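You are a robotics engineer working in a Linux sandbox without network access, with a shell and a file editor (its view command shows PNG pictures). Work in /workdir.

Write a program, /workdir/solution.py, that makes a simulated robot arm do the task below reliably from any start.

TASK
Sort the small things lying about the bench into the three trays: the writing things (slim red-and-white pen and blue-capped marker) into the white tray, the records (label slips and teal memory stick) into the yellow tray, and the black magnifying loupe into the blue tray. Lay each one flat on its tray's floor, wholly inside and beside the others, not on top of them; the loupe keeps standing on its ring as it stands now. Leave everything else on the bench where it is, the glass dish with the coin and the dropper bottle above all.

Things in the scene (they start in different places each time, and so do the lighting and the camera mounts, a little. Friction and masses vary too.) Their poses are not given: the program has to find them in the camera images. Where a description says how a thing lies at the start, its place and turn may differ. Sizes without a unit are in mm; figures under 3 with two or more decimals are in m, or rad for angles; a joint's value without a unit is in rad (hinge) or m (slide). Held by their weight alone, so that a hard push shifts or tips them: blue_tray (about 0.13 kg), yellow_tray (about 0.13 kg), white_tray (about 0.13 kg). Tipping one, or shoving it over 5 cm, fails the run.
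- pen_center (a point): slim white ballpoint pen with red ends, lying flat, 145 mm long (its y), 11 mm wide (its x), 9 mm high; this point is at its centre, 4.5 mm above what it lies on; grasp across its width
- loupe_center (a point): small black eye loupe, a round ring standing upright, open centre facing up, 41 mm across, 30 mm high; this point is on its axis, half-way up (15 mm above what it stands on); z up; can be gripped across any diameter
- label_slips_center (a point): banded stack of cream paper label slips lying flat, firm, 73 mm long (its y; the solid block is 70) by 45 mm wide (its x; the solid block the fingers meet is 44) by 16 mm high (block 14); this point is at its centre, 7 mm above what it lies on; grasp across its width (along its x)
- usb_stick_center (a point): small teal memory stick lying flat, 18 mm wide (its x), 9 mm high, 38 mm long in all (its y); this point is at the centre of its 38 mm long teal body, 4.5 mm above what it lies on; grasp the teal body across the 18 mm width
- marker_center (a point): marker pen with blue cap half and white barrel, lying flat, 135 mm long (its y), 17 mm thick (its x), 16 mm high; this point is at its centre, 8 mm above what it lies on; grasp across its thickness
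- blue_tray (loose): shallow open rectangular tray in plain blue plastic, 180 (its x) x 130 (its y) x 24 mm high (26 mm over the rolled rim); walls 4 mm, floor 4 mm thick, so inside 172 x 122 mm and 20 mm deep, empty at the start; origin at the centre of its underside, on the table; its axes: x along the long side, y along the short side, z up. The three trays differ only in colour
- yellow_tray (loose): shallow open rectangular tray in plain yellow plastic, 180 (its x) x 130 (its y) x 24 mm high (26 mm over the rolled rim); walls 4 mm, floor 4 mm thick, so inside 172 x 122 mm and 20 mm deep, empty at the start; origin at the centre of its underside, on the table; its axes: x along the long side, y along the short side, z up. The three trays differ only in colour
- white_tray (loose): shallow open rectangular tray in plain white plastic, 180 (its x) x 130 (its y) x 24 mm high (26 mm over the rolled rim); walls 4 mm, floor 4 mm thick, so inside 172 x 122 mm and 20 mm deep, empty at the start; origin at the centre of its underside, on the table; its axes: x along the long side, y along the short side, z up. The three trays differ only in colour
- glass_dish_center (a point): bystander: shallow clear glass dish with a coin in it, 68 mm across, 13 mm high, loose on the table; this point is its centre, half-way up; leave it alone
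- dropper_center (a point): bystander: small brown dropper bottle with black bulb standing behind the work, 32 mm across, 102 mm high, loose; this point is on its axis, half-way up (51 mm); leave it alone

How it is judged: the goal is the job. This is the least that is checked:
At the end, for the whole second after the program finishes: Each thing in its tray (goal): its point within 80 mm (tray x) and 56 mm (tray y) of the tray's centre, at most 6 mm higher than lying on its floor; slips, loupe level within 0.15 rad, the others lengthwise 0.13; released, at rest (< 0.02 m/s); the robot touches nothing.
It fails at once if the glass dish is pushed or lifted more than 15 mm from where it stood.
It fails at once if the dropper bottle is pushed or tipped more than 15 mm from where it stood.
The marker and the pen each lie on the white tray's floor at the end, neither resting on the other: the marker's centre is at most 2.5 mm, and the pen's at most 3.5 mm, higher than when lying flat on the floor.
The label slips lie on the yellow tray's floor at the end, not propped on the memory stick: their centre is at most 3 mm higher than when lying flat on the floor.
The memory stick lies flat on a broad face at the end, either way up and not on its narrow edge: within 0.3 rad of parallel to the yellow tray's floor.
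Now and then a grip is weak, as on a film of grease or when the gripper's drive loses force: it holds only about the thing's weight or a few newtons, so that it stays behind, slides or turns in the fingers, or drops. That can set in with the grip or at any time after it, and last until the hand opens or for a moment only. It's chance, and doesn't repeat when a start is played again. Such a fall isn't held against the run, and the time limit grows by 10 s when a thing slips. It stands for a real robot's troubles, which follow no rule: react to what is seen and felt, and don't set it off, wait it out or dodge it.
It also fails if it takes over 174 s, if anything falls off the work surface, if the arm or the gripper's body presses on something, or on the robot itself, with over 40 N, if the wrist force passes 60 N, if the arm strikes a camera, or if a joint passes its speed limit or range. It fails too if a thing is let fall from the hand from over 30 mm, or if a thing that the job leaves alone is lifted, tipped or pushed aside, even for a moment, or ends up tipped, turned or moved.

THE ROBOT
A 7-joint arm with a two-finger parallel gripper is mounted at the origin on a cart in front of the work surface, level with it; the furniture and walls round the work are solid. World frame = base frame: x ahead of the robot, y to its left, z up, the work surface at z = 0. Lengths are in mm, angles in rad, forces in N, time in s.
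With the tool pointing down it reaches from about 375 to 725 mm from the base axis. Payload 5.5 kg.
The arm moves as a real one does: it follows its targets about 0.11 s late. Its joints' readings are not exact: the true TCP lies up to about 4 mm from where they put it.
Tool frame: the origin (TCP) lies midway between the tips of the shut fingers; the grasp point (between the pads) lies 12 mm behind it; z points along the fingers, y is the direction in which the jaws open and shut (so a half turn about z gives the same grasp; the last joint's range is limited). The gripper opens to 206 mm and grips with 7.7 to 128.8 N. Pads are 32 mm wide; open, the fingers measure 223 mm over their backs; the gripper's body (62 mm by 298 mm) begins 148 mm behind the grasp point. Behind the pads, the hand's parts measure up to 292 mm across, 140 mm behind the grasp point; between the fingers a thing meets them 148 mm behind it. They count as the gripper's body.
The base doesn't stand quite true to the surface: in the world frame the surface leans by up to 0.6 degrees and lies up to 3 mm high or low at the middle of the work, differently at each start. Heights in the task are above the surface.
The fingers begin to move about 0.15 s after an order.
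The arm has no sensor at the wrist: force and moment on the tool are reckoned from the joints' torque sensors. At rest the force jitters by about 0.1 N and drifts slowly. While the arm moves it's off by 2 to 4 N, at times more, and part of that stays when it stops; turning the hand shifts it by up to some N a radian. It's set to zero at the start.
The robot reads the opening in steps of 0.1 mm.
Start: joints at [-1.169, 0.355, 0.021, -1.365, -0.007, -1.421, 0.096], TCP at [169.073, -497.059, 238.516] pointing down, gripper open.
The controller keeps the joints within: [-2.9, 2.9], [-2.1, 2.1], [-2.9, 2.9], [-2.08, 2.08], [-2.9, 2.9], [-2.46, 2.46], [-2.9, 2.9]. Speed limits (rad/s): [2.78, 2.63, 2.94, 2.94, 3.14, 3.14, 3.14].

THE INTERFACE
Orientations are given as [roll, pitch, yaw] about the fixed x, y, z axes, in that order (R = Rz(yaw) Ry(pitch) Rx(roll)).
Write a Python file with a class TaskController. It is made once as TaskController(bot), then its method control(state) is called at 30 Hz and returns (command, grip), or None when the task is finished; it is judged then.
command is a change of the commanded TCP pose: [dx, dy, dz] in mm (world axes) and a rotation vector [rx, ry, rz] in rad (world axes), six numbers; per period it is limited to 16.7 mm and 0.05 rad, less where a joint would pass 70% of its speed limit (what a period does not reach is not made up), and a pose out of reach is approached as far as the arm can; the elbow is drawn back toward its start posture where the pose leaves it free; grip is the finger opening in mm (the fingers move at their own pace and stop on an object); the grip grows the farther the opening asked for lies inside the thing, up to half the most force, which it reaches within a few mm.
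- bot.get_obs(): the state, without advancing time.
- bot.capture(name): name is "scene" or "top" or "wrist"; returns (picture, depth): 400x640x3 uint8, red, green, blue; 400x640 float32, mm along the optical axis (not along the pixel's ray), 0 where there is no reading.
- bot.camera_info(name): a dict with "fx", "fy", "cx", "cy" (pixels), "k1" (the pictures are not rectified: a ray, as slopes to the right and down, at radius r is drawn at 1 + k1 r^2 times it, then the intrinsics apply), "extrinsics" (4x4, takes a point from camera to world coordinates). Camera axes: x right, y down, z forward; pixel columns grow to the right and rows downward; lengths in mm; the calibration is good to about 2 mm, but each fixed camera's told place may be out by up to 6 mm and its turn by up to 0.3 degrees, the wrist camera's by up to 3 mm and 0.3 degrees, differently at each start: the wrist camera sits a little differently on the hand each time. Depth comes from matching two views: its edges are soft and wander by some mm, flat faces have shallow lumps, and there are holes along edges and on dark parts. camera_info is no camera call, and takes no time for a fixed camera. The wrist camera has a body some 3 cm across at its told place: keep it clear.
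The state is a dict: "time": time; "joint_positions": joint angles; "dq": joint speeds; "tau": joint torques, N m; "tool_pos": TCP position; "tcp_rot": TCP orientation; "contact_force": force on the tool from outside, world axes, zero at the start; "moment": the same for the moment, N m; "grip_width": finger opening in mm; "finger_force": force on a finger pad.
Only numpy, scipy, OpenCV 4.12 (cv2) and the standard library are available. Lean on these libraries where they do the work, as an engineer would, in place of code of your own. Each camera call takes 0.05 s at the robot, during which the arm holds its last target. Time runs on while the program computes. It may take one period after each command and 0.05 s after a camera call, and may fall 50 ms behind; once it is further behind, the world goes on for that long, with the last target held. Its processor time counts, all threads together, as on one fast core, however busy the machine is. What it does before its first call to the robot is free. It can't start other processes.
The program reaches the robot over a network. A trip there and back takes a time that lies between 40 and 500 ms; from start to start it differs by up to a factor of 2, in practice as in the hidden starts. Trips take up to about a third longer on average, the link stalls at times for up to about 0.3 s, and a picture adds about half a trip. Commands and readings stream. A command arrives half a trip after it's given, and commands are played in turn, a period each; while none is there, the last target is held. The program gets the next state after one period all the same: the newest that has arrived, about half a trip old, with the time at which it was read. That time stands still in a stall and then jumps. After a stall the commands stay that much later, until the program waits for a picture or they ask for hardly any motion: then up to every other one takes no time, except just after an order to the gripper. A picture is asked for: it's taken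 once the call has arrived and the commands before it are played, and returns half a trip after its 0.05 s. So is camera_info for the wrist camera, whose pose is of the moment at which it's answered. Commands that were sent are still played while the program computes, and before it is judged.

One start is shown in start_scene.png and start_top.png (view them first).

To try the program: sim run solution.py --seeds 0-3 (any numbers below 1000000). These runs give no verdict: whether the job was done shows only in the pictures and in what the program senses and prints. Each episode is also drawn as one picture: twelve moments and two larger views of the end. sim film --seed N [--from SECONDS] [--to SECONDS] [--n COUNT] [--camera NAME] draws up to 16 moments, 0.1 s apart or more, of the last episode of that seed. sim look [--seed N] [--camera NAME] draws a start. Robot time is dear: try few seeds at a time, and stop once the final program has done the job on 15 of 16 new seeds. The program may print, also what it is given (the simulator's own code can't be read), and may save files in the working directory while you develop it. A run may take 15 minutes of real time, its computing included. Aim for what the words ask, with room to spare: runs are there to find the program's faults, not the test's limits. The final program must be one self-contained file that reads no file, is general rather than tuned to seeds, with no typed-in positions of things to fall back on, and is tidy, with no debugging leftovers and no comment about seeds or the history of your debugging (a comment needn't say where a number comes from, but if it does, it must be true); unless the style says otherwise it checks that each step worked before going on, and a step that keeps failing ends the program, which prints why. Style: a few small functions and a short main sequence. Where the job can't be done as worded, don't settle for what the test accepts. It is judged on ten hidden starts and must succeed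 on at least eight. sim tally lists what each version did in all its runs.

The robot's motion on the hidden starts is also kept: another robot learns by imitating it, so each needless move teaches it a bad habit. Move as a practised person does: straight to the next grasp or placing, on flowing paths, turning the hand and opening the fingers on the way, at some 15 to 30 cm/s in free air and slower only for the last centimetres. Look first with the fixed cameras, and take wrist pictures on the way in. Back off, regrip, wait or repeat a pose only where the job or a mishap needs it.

View /workdir/start_scene.png

View /workdir/start_top.png

```bash
cd /workdir; ls -la; sim --help; sim run --help; sim look --help; sim film --help; nproc; python3 -V
```

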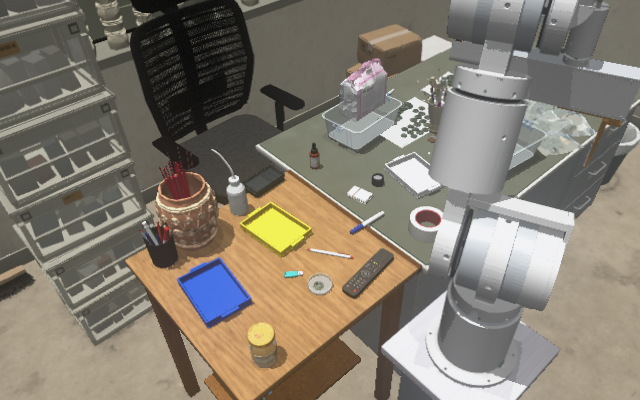

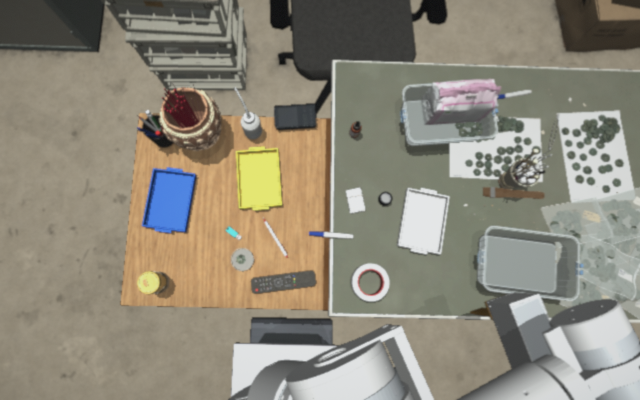

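```text
total 688
drwxr-xr-x  3 agent agent   4096 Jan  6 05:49 .
drwxr-xr-x 23 root  root    4096 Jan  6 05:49 ..
drwxr-xr-x  2 agent agent   4096 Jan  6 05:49 pics
-rw-r--r--  1 agent agent 389584 Jan  1  1970 start_scene.png
-rw-r--r--  1 agent agent 298792 Jan  1  1970 start_top.png
usage: sim [-h] {run,look,film,tally} ...

positional arguments:
  {run,look,film,tally}

options:
  -h, --help            show this help message and exit
usage: sim run [-h] [--seeds SEEDS] [--film] program

positional arguments:
  program

options:
  -h, --help     show this help message and exit
  --seeds SEEDS
  --film
usage: sim look [-h] [--seed SEED] [--camera CAMERA]

options:
  -h, --help       show this help message and exit
  --seed SEED
  --camera CAMERA
usage: sim film [-h] [--seed SEED] [--from START] [--to STOP] [--n N]
                [--camera CAMERA]

options:
  -h, --help       show this help message and exit
  --seed SEED
  --from START
  --to STOP
  --n N
  --camera CAMERA
4
Python 3.13.15
```

```bash
cd /workdir; mkdir -p data; cat > grab.py <<'E'
import numpy as np, pickle, time,glob
class TaskController:
    def __init__(s,bot):
        s.bot=bot
    def control(s,st):
        b=s.bot; d={'st':st}
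        for n in ['top','scene','wrist']:
            t=b.get_obs()['time']
            d[n]=(*b.capture(n),b.camera_info(n))
            print(n,t,b.get_obs()['time'])
        d['top2']=b.capture('top')
        k=len(glob.glob('/workdir/data/s*.pkl'))
        pickle.dump(d,open('/workdir/data/s%d_%d.pkl'%(k,int(d['top'][2]['extrinsics'][0][3]*1000)),'wb'))
        np.set_printoptions(precision=4,suppress=True)
        print(k,st,[d[n][2] for n in ['top','scene','wrist']])
        return None
E
time sim run grab.py --seeds 0-1; ls data pics; sim look --seed 2 --camera top
```

```text
seed 0: ran (2.68 s)
  peaks (forces smoothed over 0.04 s; joint_speed as a share of its limit): {'wrist_N': 0.09, 'joint_speed': 0.0}
  printed:
    top 0.0 0.225
    scene 0.225 0.525
    wrist 0.525 0.9917
    0 {'time': 0.0, 'joint_positions': array([-1.1685,  0.3552,  0.0213, -1.3659, -0.0073, -1.4215,  0.0955]), 'dq': array([-0.0008, -0.0003, -0.0005,  0.0002,  0.0004,  0.0009,  0.0001]), 'tau': array([ -0.2327, -73.0263,  -3.6254,  38.0072,  -2.1882,   0.0764,
             0.0212]), 'tool_pos': array([ 168.9696, -496.6621,  238.1044]), 'tcp_rot': array([-3.1415,  0.001 , -1.243 ]), 'contact_force': array([0., 0., 0.]), 'moment': array([-0.0016, -0.0011, -0.0024]), 'finger_force': 0.0, 'grip_width': 205.547} [{'fx': 451.6332903957136, 'fy': 451.6332903957136, 'cx': 309.32320380307465, 'cy': 192.60652328427918, 'k1': -0.004134304003181873, 'extrinsics': array([[   0.0026,   -0.9813,    0.1925,  339.6151],
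           [  -1.    ,   -0.0019,    0.0036,  -27.4695],
           [  -0.0031,   -0.1925,   -0.9813, 1354.7798],
           [   0.    ,    0.    ,    0.    ,    1.    ]])}, {'fx': 517.3481944097205, 'fy': 517.3481944097205, 'cx': 327.41366193488017, 'cy': 204.7375494699809, 'k1': 0.04278530276990096, 'extrinsics': array([[  -0.6903,   -0.4815,    0.54  , -285.6468],
           [  -0.7231,    0.4842,   -0.4926,  716.1246],
           [  -0.0243,   -0.7306,   -0.6824, 1124.1734],
           [   0.    ,    0.    ,    0.    ,    1.    ]])}, {'fx': 334.2271921610944, 'fy': 334.2271921610944, 'cx': 319.52907934604315, 'cy': 205.18150342213818, 'k1': -0.07113704320281909, 'extrinsics': array([[  -0.947 ,   -0.3156,   -0.0592,  177.0232],
           [  -0.3211,    0.9306,    0.1758, -566.9987],
           [  -0.0004,    0.1855,   -0.9826,  494.7565],
           [   0.    ,    0.    ,    0.    ,    1.    ]])}]
seed 1: ran (2.61 s)
  peaks (forces smoothed over 0.04 s; joint_speed as a share of its limit): {'wrist_N': 0.13, 'joint_speed': 0.0}
  printed:
    top 0.0 0.2
    scene 0.2 0.4917
    wrist 0.4917 0.9417
    1 {'time': 0.0, 'joint_positions': array([-1.1685,  0.3552,  0.0213, -1.3659, -0.0073, -1.4215,  0.0955]), 'dq': array([-0.0006, -0.    ,  0.0009,  0.0008,  0.0003,  0.0003,  0.0005]), 'tau': array([  0.4472, -73.2345,  -3.3315,  37.998 ,  -2.0983,   0.0698,
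             0.0207]), 'tool_pos': array([ 168.9636, -496.6679,  238.0991]), 'tcp_rot': array([-3.1415,  0.0009, -1.243 ]), 'contact_force': array([0., 0., 0.]), 'moment': array([ 0.0024, -0.0055,  0.0016]), 'finger_force': 0.0, 'grip_width': 205.547} [{'fx': 451.6332903957136, 'fy': 451.6332903957136, 'cx': 309.32320380307465, 'cy': 192.60652328427918, 'k1': -0.004134304003181873, 'extrinsics': array([[  -0.019 ,   -0.9869,    0.1604,  350.3217],
           [  -0.9998,    0.0181,   -0.0072,  -29.8813],
           [   0.0042,   -0.1605,   -0.987 , 1349.3314],
           [   0.    ,    0.    ,    0.    ,    1.    ]])}, {'fx': 517.3481944097205, 'fy': 517.3481944097205, 'cx': 327.41366193488017, 'cy': 204.7375494699809, 'k1': 0.04278530276990096, 'extrinsics': array([[  -0.6602,   -0.5124,    0.5491, -260.3705],
           [  -0.7511,    0.4493,   -0.4837,  741.3692],
           [   0.0012,   -0.7318,   -0.6815, 1126.2573],
           [   0.    ,    0.    ,    0.    ,    1.    ]])}, {'fx': 334.2271921610944, 'fy': 334.2271921610944, 'cx': 319.52907934604315, 'cy': 205.18150342213818, 'k1': -0.07113704320281909, 'extrinsics': array([[  -0.947 ,   -0.3156,   -0.0592,  177.0177],
           [  -0.3211,    0.9306,    0.1759, -566.9998],
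           [  -0.0004,    0.1855,   -0.9826,  494.7565],
           [   0.    ,    0.    ,    0.    ,    1.    ]])}]
2 run
data:
s0_339615.pkl
s1_350321.pkl

pics:
picture: /workdir/pics/look_1.png

real	0m11.055s
user	0m0.031s
sys	0m0.014s
```

```bash
cd /workdir; sim run grab.py --seeds 2-11 | grep -E "^    (top|scene|wrist)" | paste - - - ; cat > lib.py <<'E'
import pickle,glob,numpy as np,cv2
def load(k): return pickle.load(open(glob.glob(f'/workdir/data/s{k}_*.pkl')[0],'rb'))
def save(n,im): cv2.imwrite(n,im[...,::-1] if im.ndim==3 else im)
E
python3 -c "
from lib import *
ims=[cv2.resize(load(k)['top'][0][50:350,90:570],None,fx=1.35,fy=1.35) for k in range(12)]
save('a.png',np.vstack([np.hstack(ims[i:i+3]) for i in range(0,12,3)]))
ims=[load(k)['scene'][0] for k in range(12)]
save('b.png',np.vstack([np.hstack(ims[i:i+3]) for i in range(0,12,3)]))
d=load(0)['wrist']
save('c.png',np.hstack([d[0],cv2.applyColorMap((d[1]/600*255).clip(0,255).astype('u1'),2)]))
"
```

View /workdir/a.png

View /workdir/b.png

View /workdir/c.png

```text
    top 0.0 0.325	    scene 0.325 0.8167	    wrist 0.8167 1.5917
    top 0.0 0.2667	    scene 0.2667 0.6417	    wrist 0.6417 1.25
    top 0.0 0.275	    scene 0.275 0.7083	    wrist 0.7083 1.375
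    top 0.0 0.275	    scene 0.275 0.6667	    wrist 0.6667 1.275
    top 0.0 0.2917	    scene 0.2917 0.7	    wrist 0.7 1.5583
    top 0.0 0.2333	    scene 0.2333 0.5417	    wrist 0.5417 1.0583
    top 0.0 0.2417	    scene 0.2417 0.625	    wrist 0.625 1.15
    top 0.0 0.2167	    scene 0.2167 0.4833	    wrist 0.4833 0.9167
    top 0.0 0.2167	    scene 0.2167 0.525	    wrist 0.525 1.05
    top 0.0 0.3333	    scene 0.3333 0.7833	    wrist 0.7833 1.5333
```

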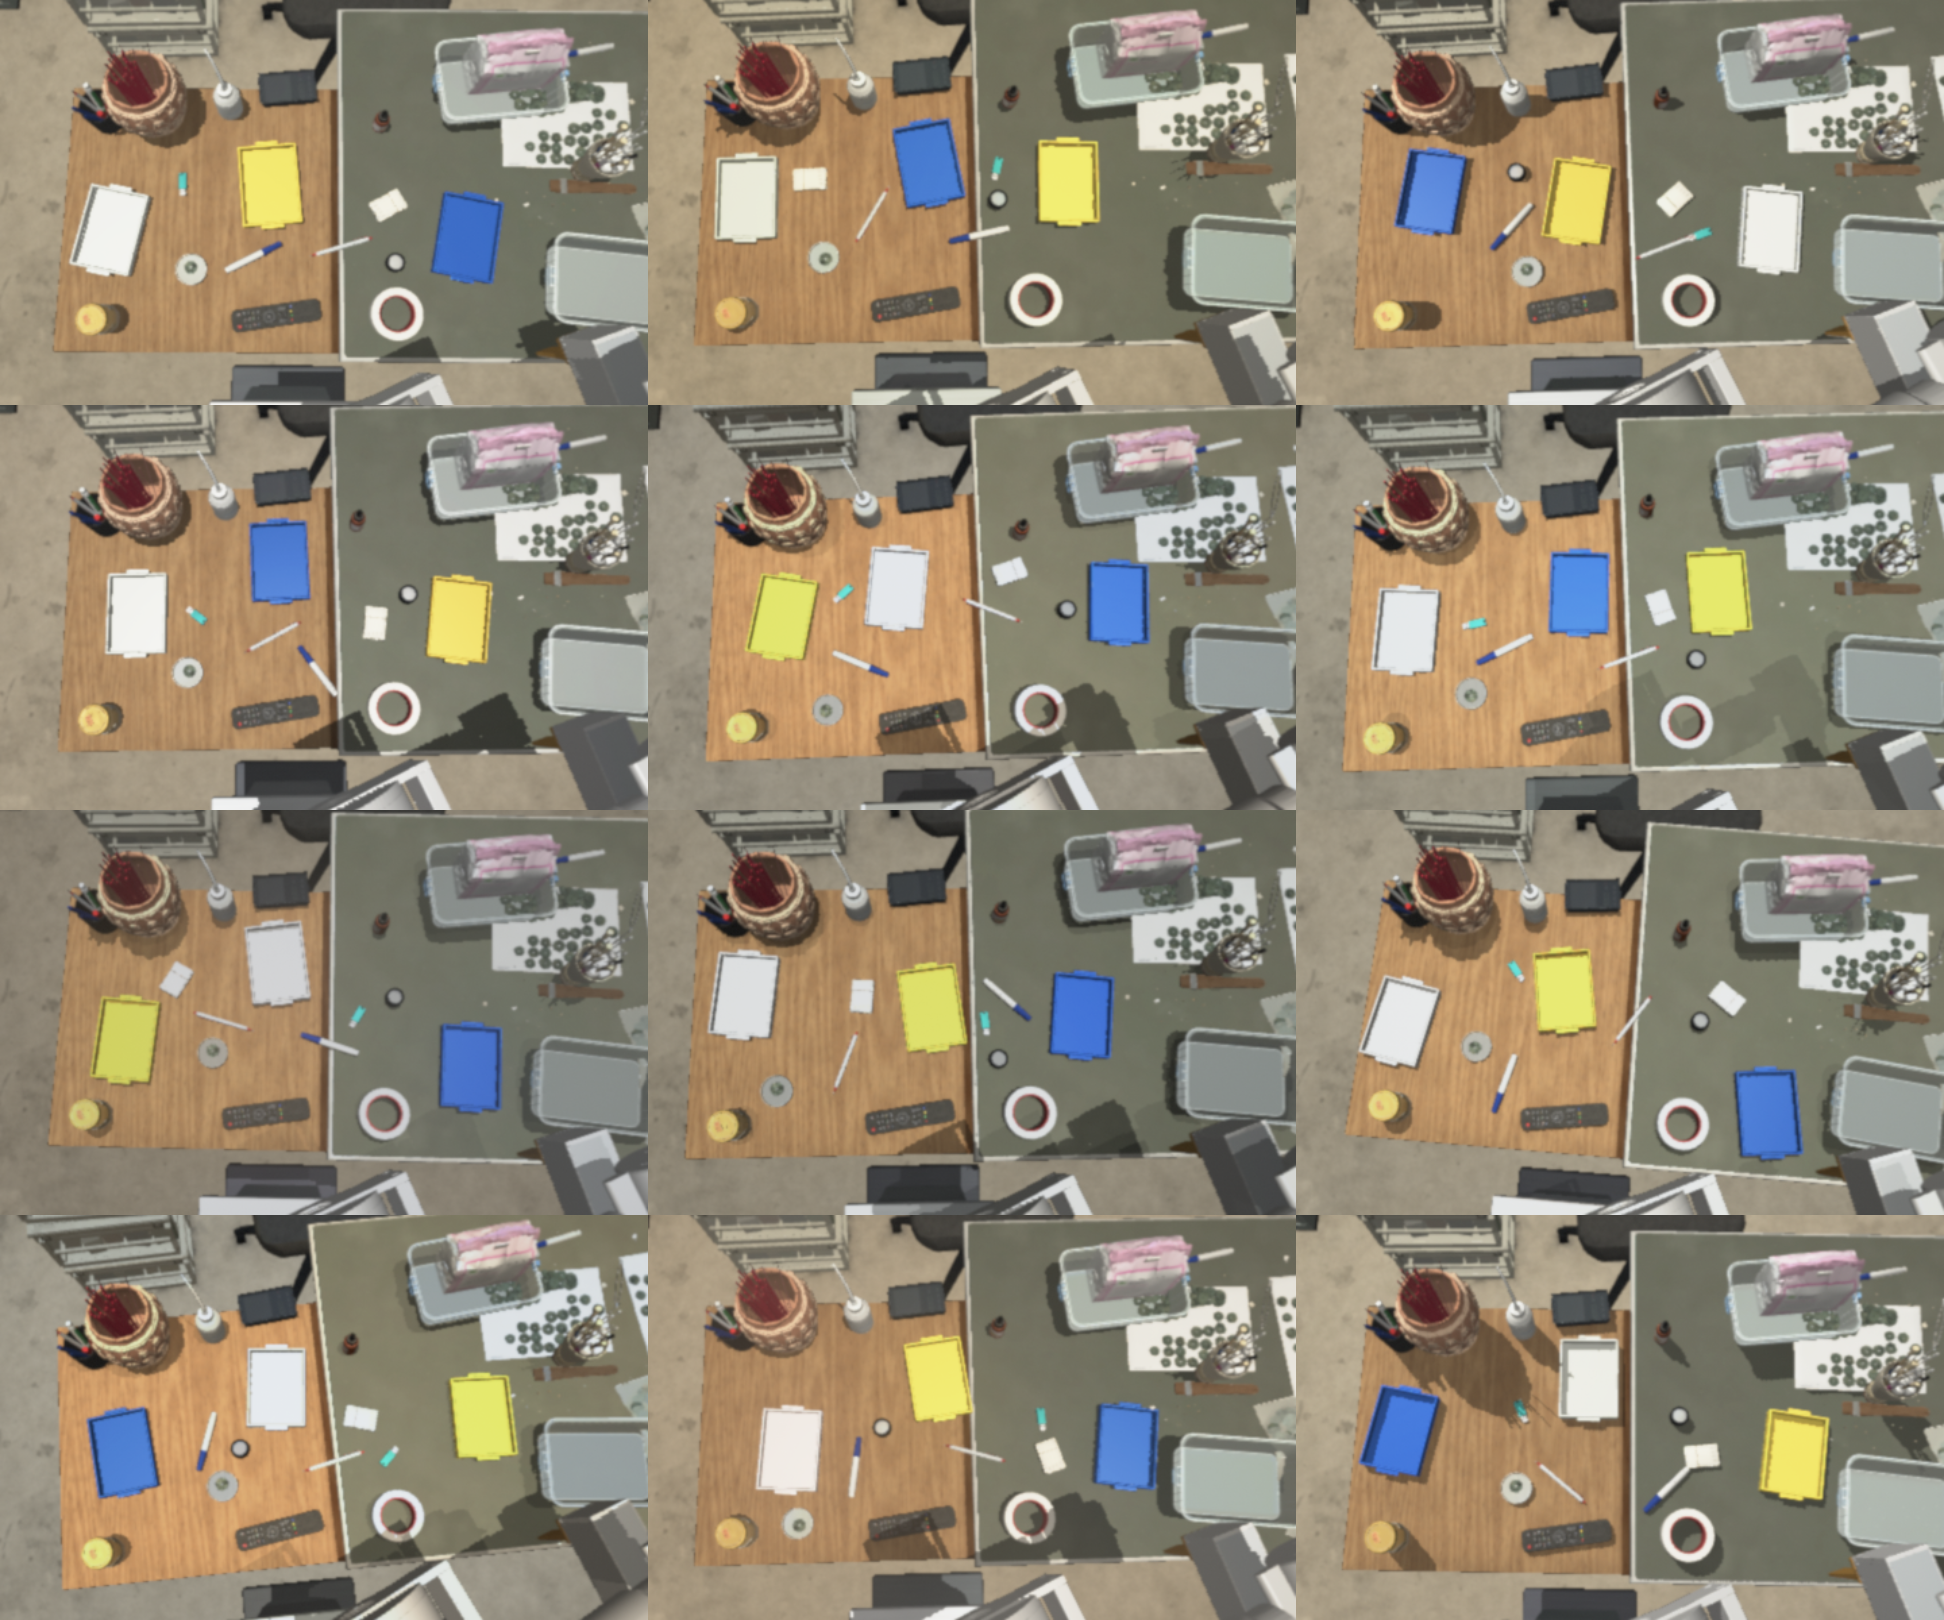

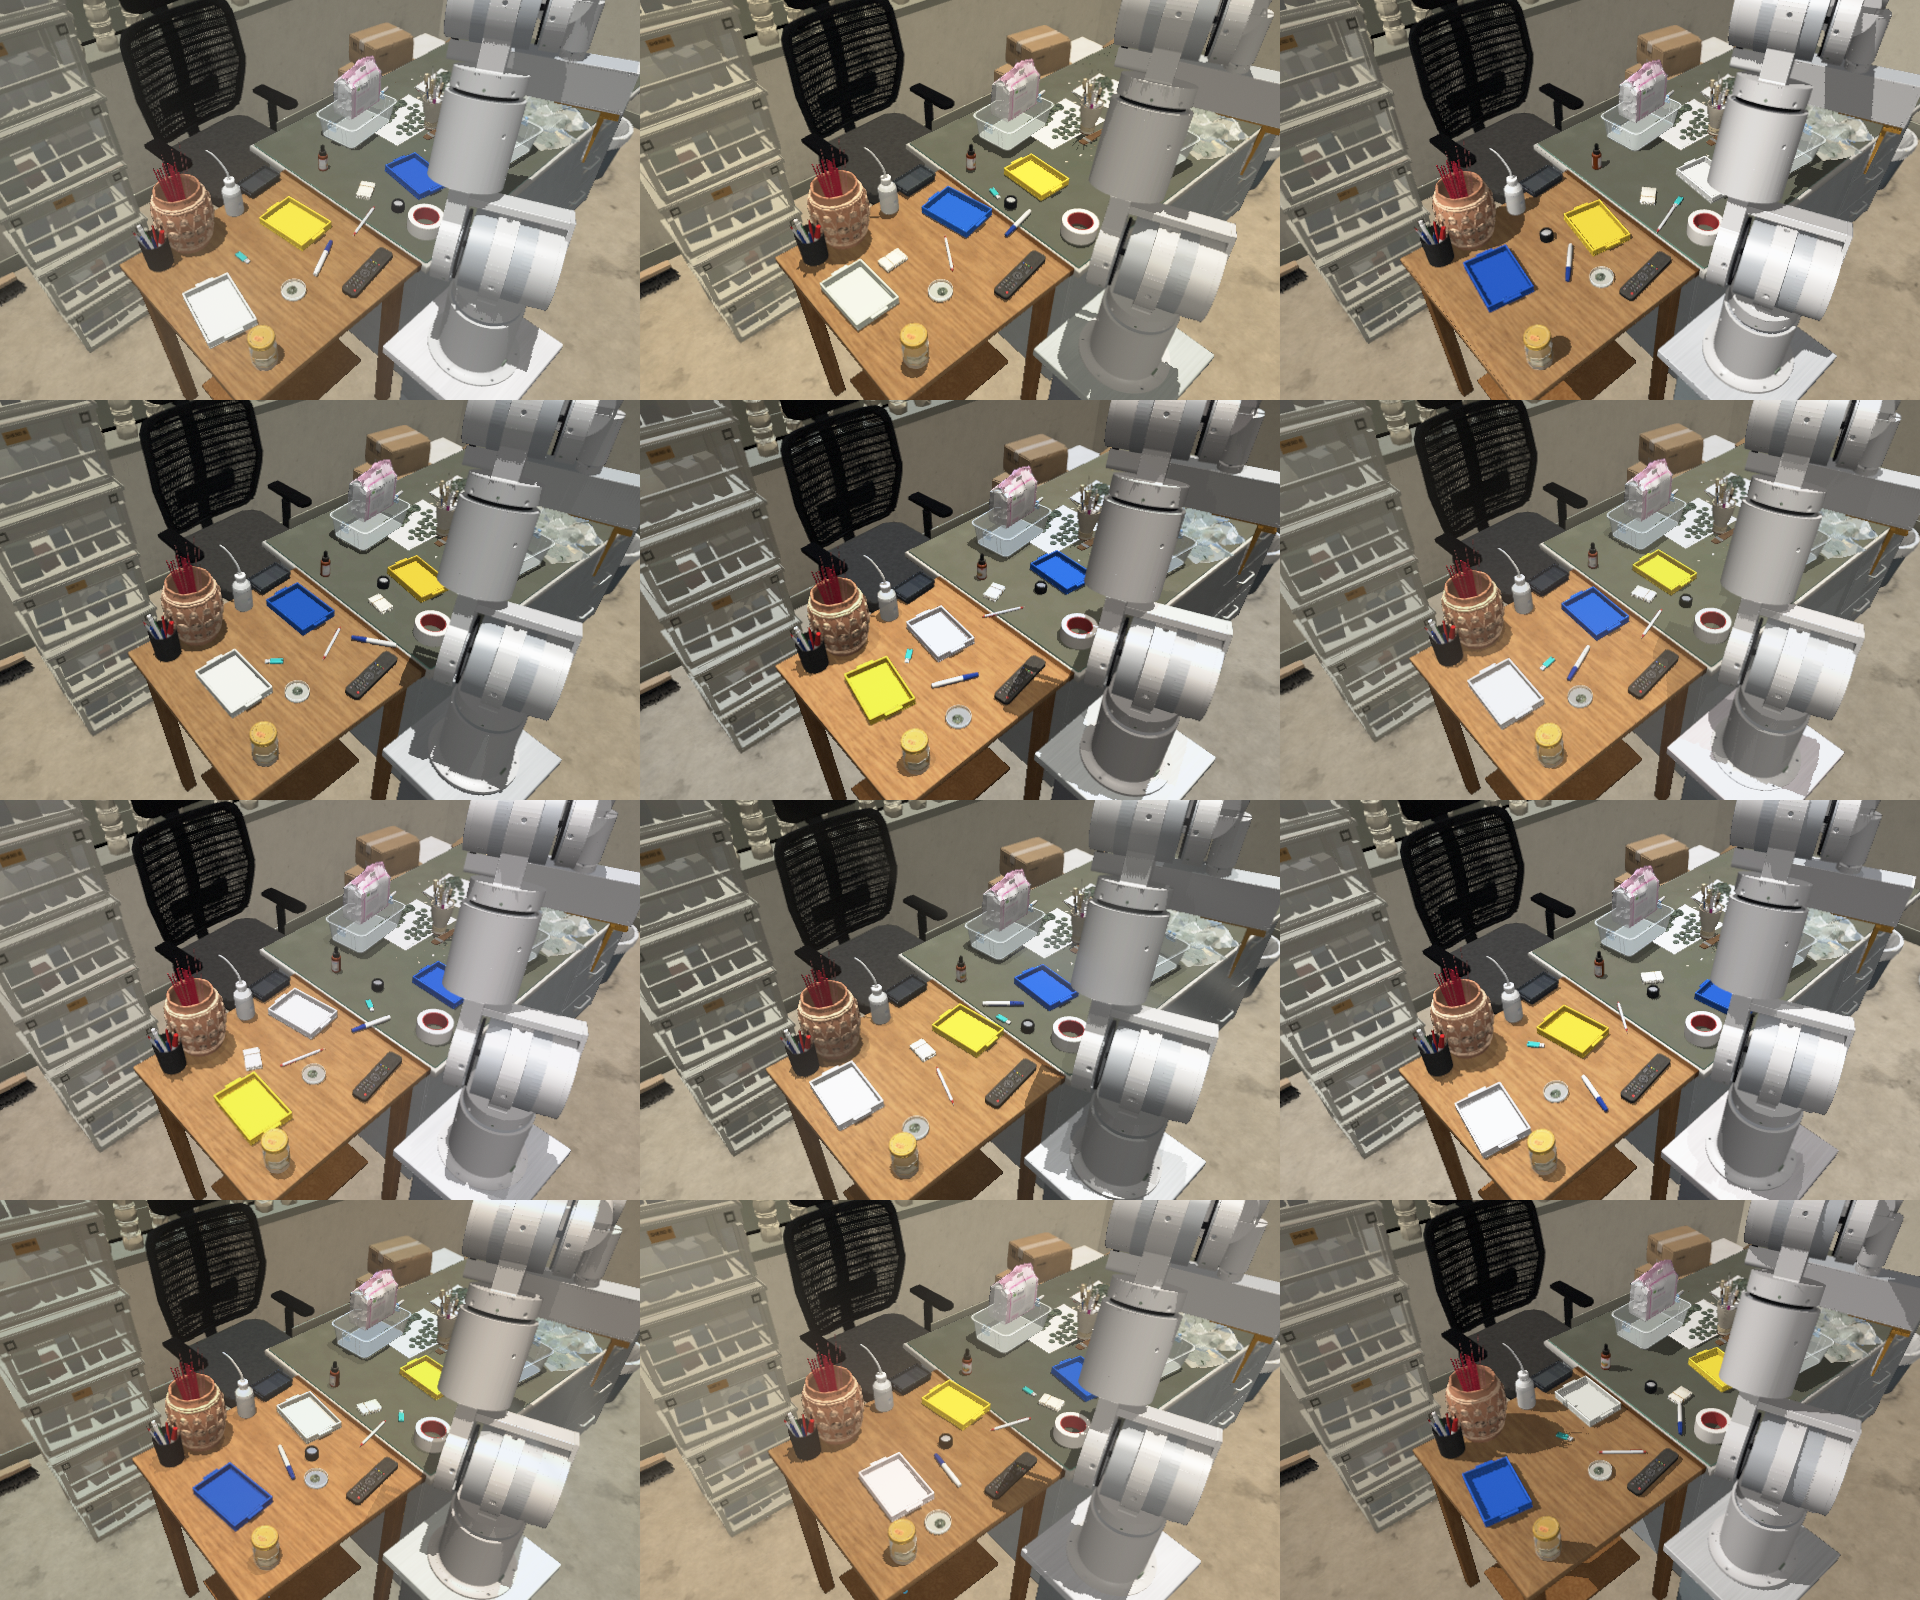

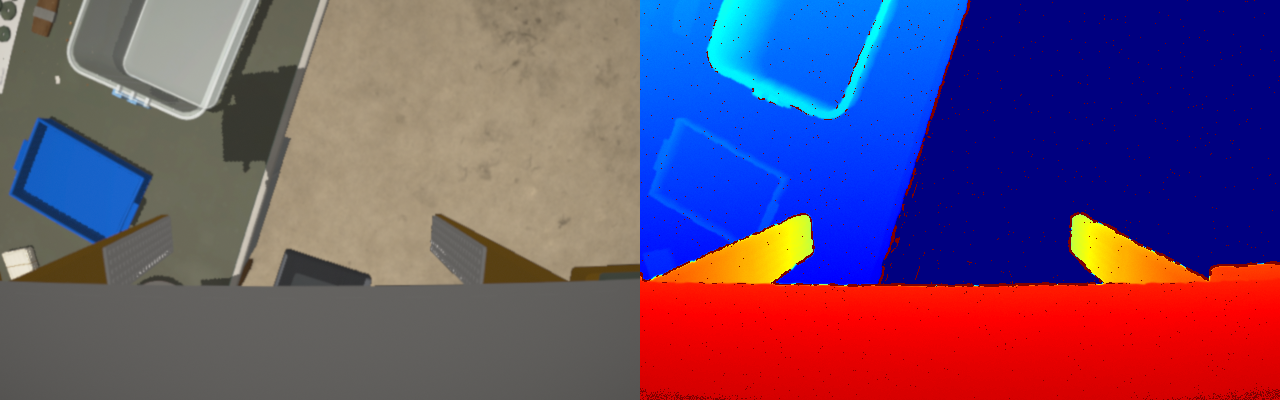

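```bash
cd /workdir; cat >> lib.py <<'E'
def cloud(dep,ci):
    K=np.array([[ci['fx'],0,ci['cx']],[0,ci['fy'],ci['cy']],[0,0,1]])
    uv=np.stack(np.meshgrid(np.arange(640.),np.arange(400.)),-1).reshape(-1,1,2)
    r=cv2.undistortPoints(uv,K,np.array([ci['k1'],0,0,0])).reshape(400,640,2)
    P=np.dstack([r*dep[...,None],dep]);T=np.array(ci['extrinsics'])
    return P@T[:3,:3].T+T[:3,3]
def proj(P,ci):
    T=np.array(ci['extrinsics']);q=(P-T[:3,3])@T[:3,:3];s=q[...,:2]/q[...,2:]
    s=s*(1+ci['k1']*(s**2).sum(-1,keepdims=True))
    return (s*[ci['fx'],ci['fy']]+[ci['cx'],ci['cy']]).astype('f4')
E
python3 -c "import matplotlib; print(1)"; cat > v.py <<'E'
from lib import *
rows=[]
for k in [2,11]:
    d=load(k);im,dep,ci=d['top']
    X,Y=np.meshgrid(np.arange(900,200,-1.5),np.arange(600,-700,-1.5),indexing='ij')
    m=proj(np.dstack([X,Y,0*X]),ci)
    o=cv2.remap(im,m,None,cv2.INTER_CUBIC)
    for x in range(300,900,100): cv2.putText(o,str(x),(0,int((900-x)/1.5)),0,.4,(255,255,0))
    for y in range(-600,600,100): cv2.putText(o,'|'+str(y),(int((600-y)/1.5),460),0,.4,(255,255,0))
    z=cloud(dep,ci)[...,2].astype('f4');z[dep==0]=-100
    h=cv2.remap(z,m,None,0)
    rows.append(np.hstack([o,cv2.applyColorMap(((h+15)*4).clip(0,255).astype('u1'),cv2.COLORMAP_TURBO)[...,::-1]]))
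save('a.png',np.vstack(rows))
np.set_printoptions(linewidth=250,precision=3,suppress=True)
H=np.zeros((20,34))
for n in ['top','scene']:
    im,dep,ci=d[n];P=cloud(dep,ci)[dep>0]
    i=((960-P[:,0])//40).astype(int);j=((600-P[:,1])//40).astype(int);ok=(i>=0)&(i<20)&(j>=0)&(j<34)
    np.maximum.at(H,(i[ok],j[ok]),P[ok,2])
print('    ',''.join('%5d'%(580-40*j) for j in range(34)))
for i in range(20): print(940-40*i,'',''.join('%5d'%h for h in H[i]))
from scipy.spatial.transform import Rotation as R
for k in range(12):
    d=load(k);im,dep,ci=d['wrist'];st=d['st'];Rt=R.from_euler('xyz',st['tcp_rot']).as_matrix()
    P=(cloud(dep,ci)-st['tool_pos'])@Rt
    if k==0: print((ci['extrinsics'][:3,3]-st['tool_pos'])@Rt, Rt.T@ci['extrinsics'][:3,:3])
    P=P[(dep>0)&(dep<290)]
    o=[]
    for s in (1,-1):
        Q=P[(P[:,1]*s>0)&(P[:,2]>-40)&(P[:,2]<-10)]
        o+=[np.percentile(Q[:,0],[2,98]),np.median(Q[:,1])]
    print(o)
save('c.png',cv2.resize(im[180:300],None,fx=3,fy=3))
E
python3 v.py
```

View /workdir/a.png

View /workdir/c.png

```text
       580  540  500  460  420  380  340  300  260  220  180  140  100   60   20  -20  -60 -100 -140 -180 -220 -260 -300 -340 -380 -420 -460 -500 -540 -580 -620 -660 -700 -740
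940      0    0    0    0    8    0    0    0    0  132    0    0    0    0    0    0    0    0    5    6    8    6    6   89   85   95   69   86    0  145   98   40   47   22
900      0    0    0    0    3   73    0    0  176  146    0    4    0   13   16   17   17    0    5    5    8    7   10   92  178  199  208  191  218  187   70   67   51   12
860      0    0    0    0   62  124  186  199  211    0   70    0    0   39   32   35   30    0    4    8   29   18    5   91  243  258  267  274  267  205   97   61   23   12
820      0    0   26   39  109  186  228  256  217  188   98  132  113   49   37   32   31    2    4   53   64   23   92   96  252  265  273  275  271  204   90   61   24   16
780      0    0   14  112  122  195  253  261  227  191   91  141  119   29   29   23   20   11    3   92   69    7    5   88  224  223  219  209   86   91   92   22   13   84
740      0    0    0  127  122  183  253  251  194  183    5    6    6   23   19   26   21   23    5   53    7    9    4   88   87   85   83   82    6    7   11   12   85   93
700      0    0    0    1    1    2  183  195  184    6    1    4    7   19   21   11   16   22    6    6    5    5    6    5    4    9    9   10    8   10   12  204  176  145
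660      0    0    1   10   21   23   20    5    6    5    3    3    5   19   20   11   10   22    4    3    7    6    5    4    7    8    5    6    5    8  203  198  171  329
620      0    0    0   19   24   28   22   21    5    7    3   10    5   21   17    7   18   18    3    6   23   18    4    5    7   20   22   23   15   10  448  198  262  101
580      0    0    1   21    5    5   21   18    3    4    2   10    8   23   21   25   21   16    4    6   30   24    3    7    5   26   25   26   25  420  272  286  290    7
540      0    0    0   20    6    8   19    4    4    4    3    3    3    4    3    6    8    4    4    6    5   13   15    3    5   24   11   33  126  302  325    7    8    7
500      0    0    4   18    5    6   20    2    4    2    4    2    3    4    2    3    6    6    8    5   16   18   19    6    4  538  474  372  374  358   89   90   92   77
460      0    0    4   17   24   23   21    5    3    2    4    7    7   11    5    6    7    4    4    2   16   15   15    2  244  430  421  408   23   88   51   78   92   94
420      0    0    0    0    0    2    5    6    3    4   11    8    9    7   15    9    5    4    3   15   18   16   15  288  530  445   28   24   99   88   13    7    7   11
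380      0    0    2    2    2   55   35    4    1    2    4    7    5    4    5    8    9    5   17   43   47  206  304  490   74   35    8    5   94   82    6    7  427  428
340      0    0    0   27   96   99   79    3    4    7    4    5   19   18   21   21   21    7    5   51  372  596  525  507   47    5    5    5   90   84  469  440  424  153
300      0    0    0   19   96  100   79    4    6    4    2    4   19   19   21   21   18    5  647  630  618  597  122    5    4  759  760  706  641  564  473  452  416  239
260      0    0    0    0   20   34    0    3    4    1    4    4    4    4    4    4  788  827  810  779  573  414  151    6  730  759  759  532  496  335  343  267  195  132
220      0    0    0    0    0    0    0    0    0    0    0    0    0    0    0  819  832  832  823  781  630  461  766  775  773  768  754  536  360  346    9    4  555    1
180      0    0    0    0    0    0    0    0    0    0    0    0    0    0  633  815  826  406  822  796  493  762  774  778  778  771  750  538  674  613  584    0    0    0
[  68.939   15.008 -256.719] [[-0.001 -0.983 -0.185]
 [ 1.    -0.001 -0.001]
 [ 0.    -0.185  0.983]]
[array([-16.147,  13.977]), np.float64(103.63740930114297), array([-18.175,  14.626]), np.float64(-103.30154270487216)]
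[array([-16.707,  14.878]), np.float64(100.90195317893787), array([-18.817,  14.522]), np.float64(-105.93380892993831)]
[array([-17.973,  13.093]), np.float64(103.71554831929413), array([-19.499,  13.914]), np.float64(-103.28545120756415)]
[array([-21.302,  15.694]), np.float64(103.00849876379968), array([-17.251,  16.052]), np.float64(-103.93355190169876)]
[array([-17.346,  17.853]), np.float64(103.88590954726205), array([-13.04 ,  18.731]), np.float64(-102.98555349466493)]
[array([-13.733,  16.565]), np.float64(102.94985317001365), array([-16.239,  16.302]), np.float64(-103.87974007465169)]
[array([-17.799,  15.108]), np.float64(103.78058419688296), array([-19.784,  15.166]), np.float64(-102.89926885792002)]
[array([-17.09 ,  15.276]), np.float64(102.18914538313905), array([-16.763,  15.123]), np.float64(-103.85956762192092)]
[array([-16.712,  15.928]), np.float64(104.17751688236281), array([-15.429,  16.307]), np.float64(-102.31301224866594)]
[array([-16.737,  14.326]), np.float64(102.19855566121521), array([-15.88 ,  15.223]), np.float64(-104.58283303683845)]
[array([-18.621,  14.312]), np.float64(100.70685038655773), array([-16.977,  14.63 ]), np.float64(-105.5294513942491)]
[array([-17.918,  12.984]), np.float64(104.67572609292725), array([-16.999,  13.171]), np.float64(-102.98485654893905)]
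Traceback (most recent call last):
  File "<string>", line 1, in <module>
    import matplotlib; print(1)
    ^^^^^^^^^^^^^^^^^
ModuleNotFoundError: No module named 'matplotlib'
```

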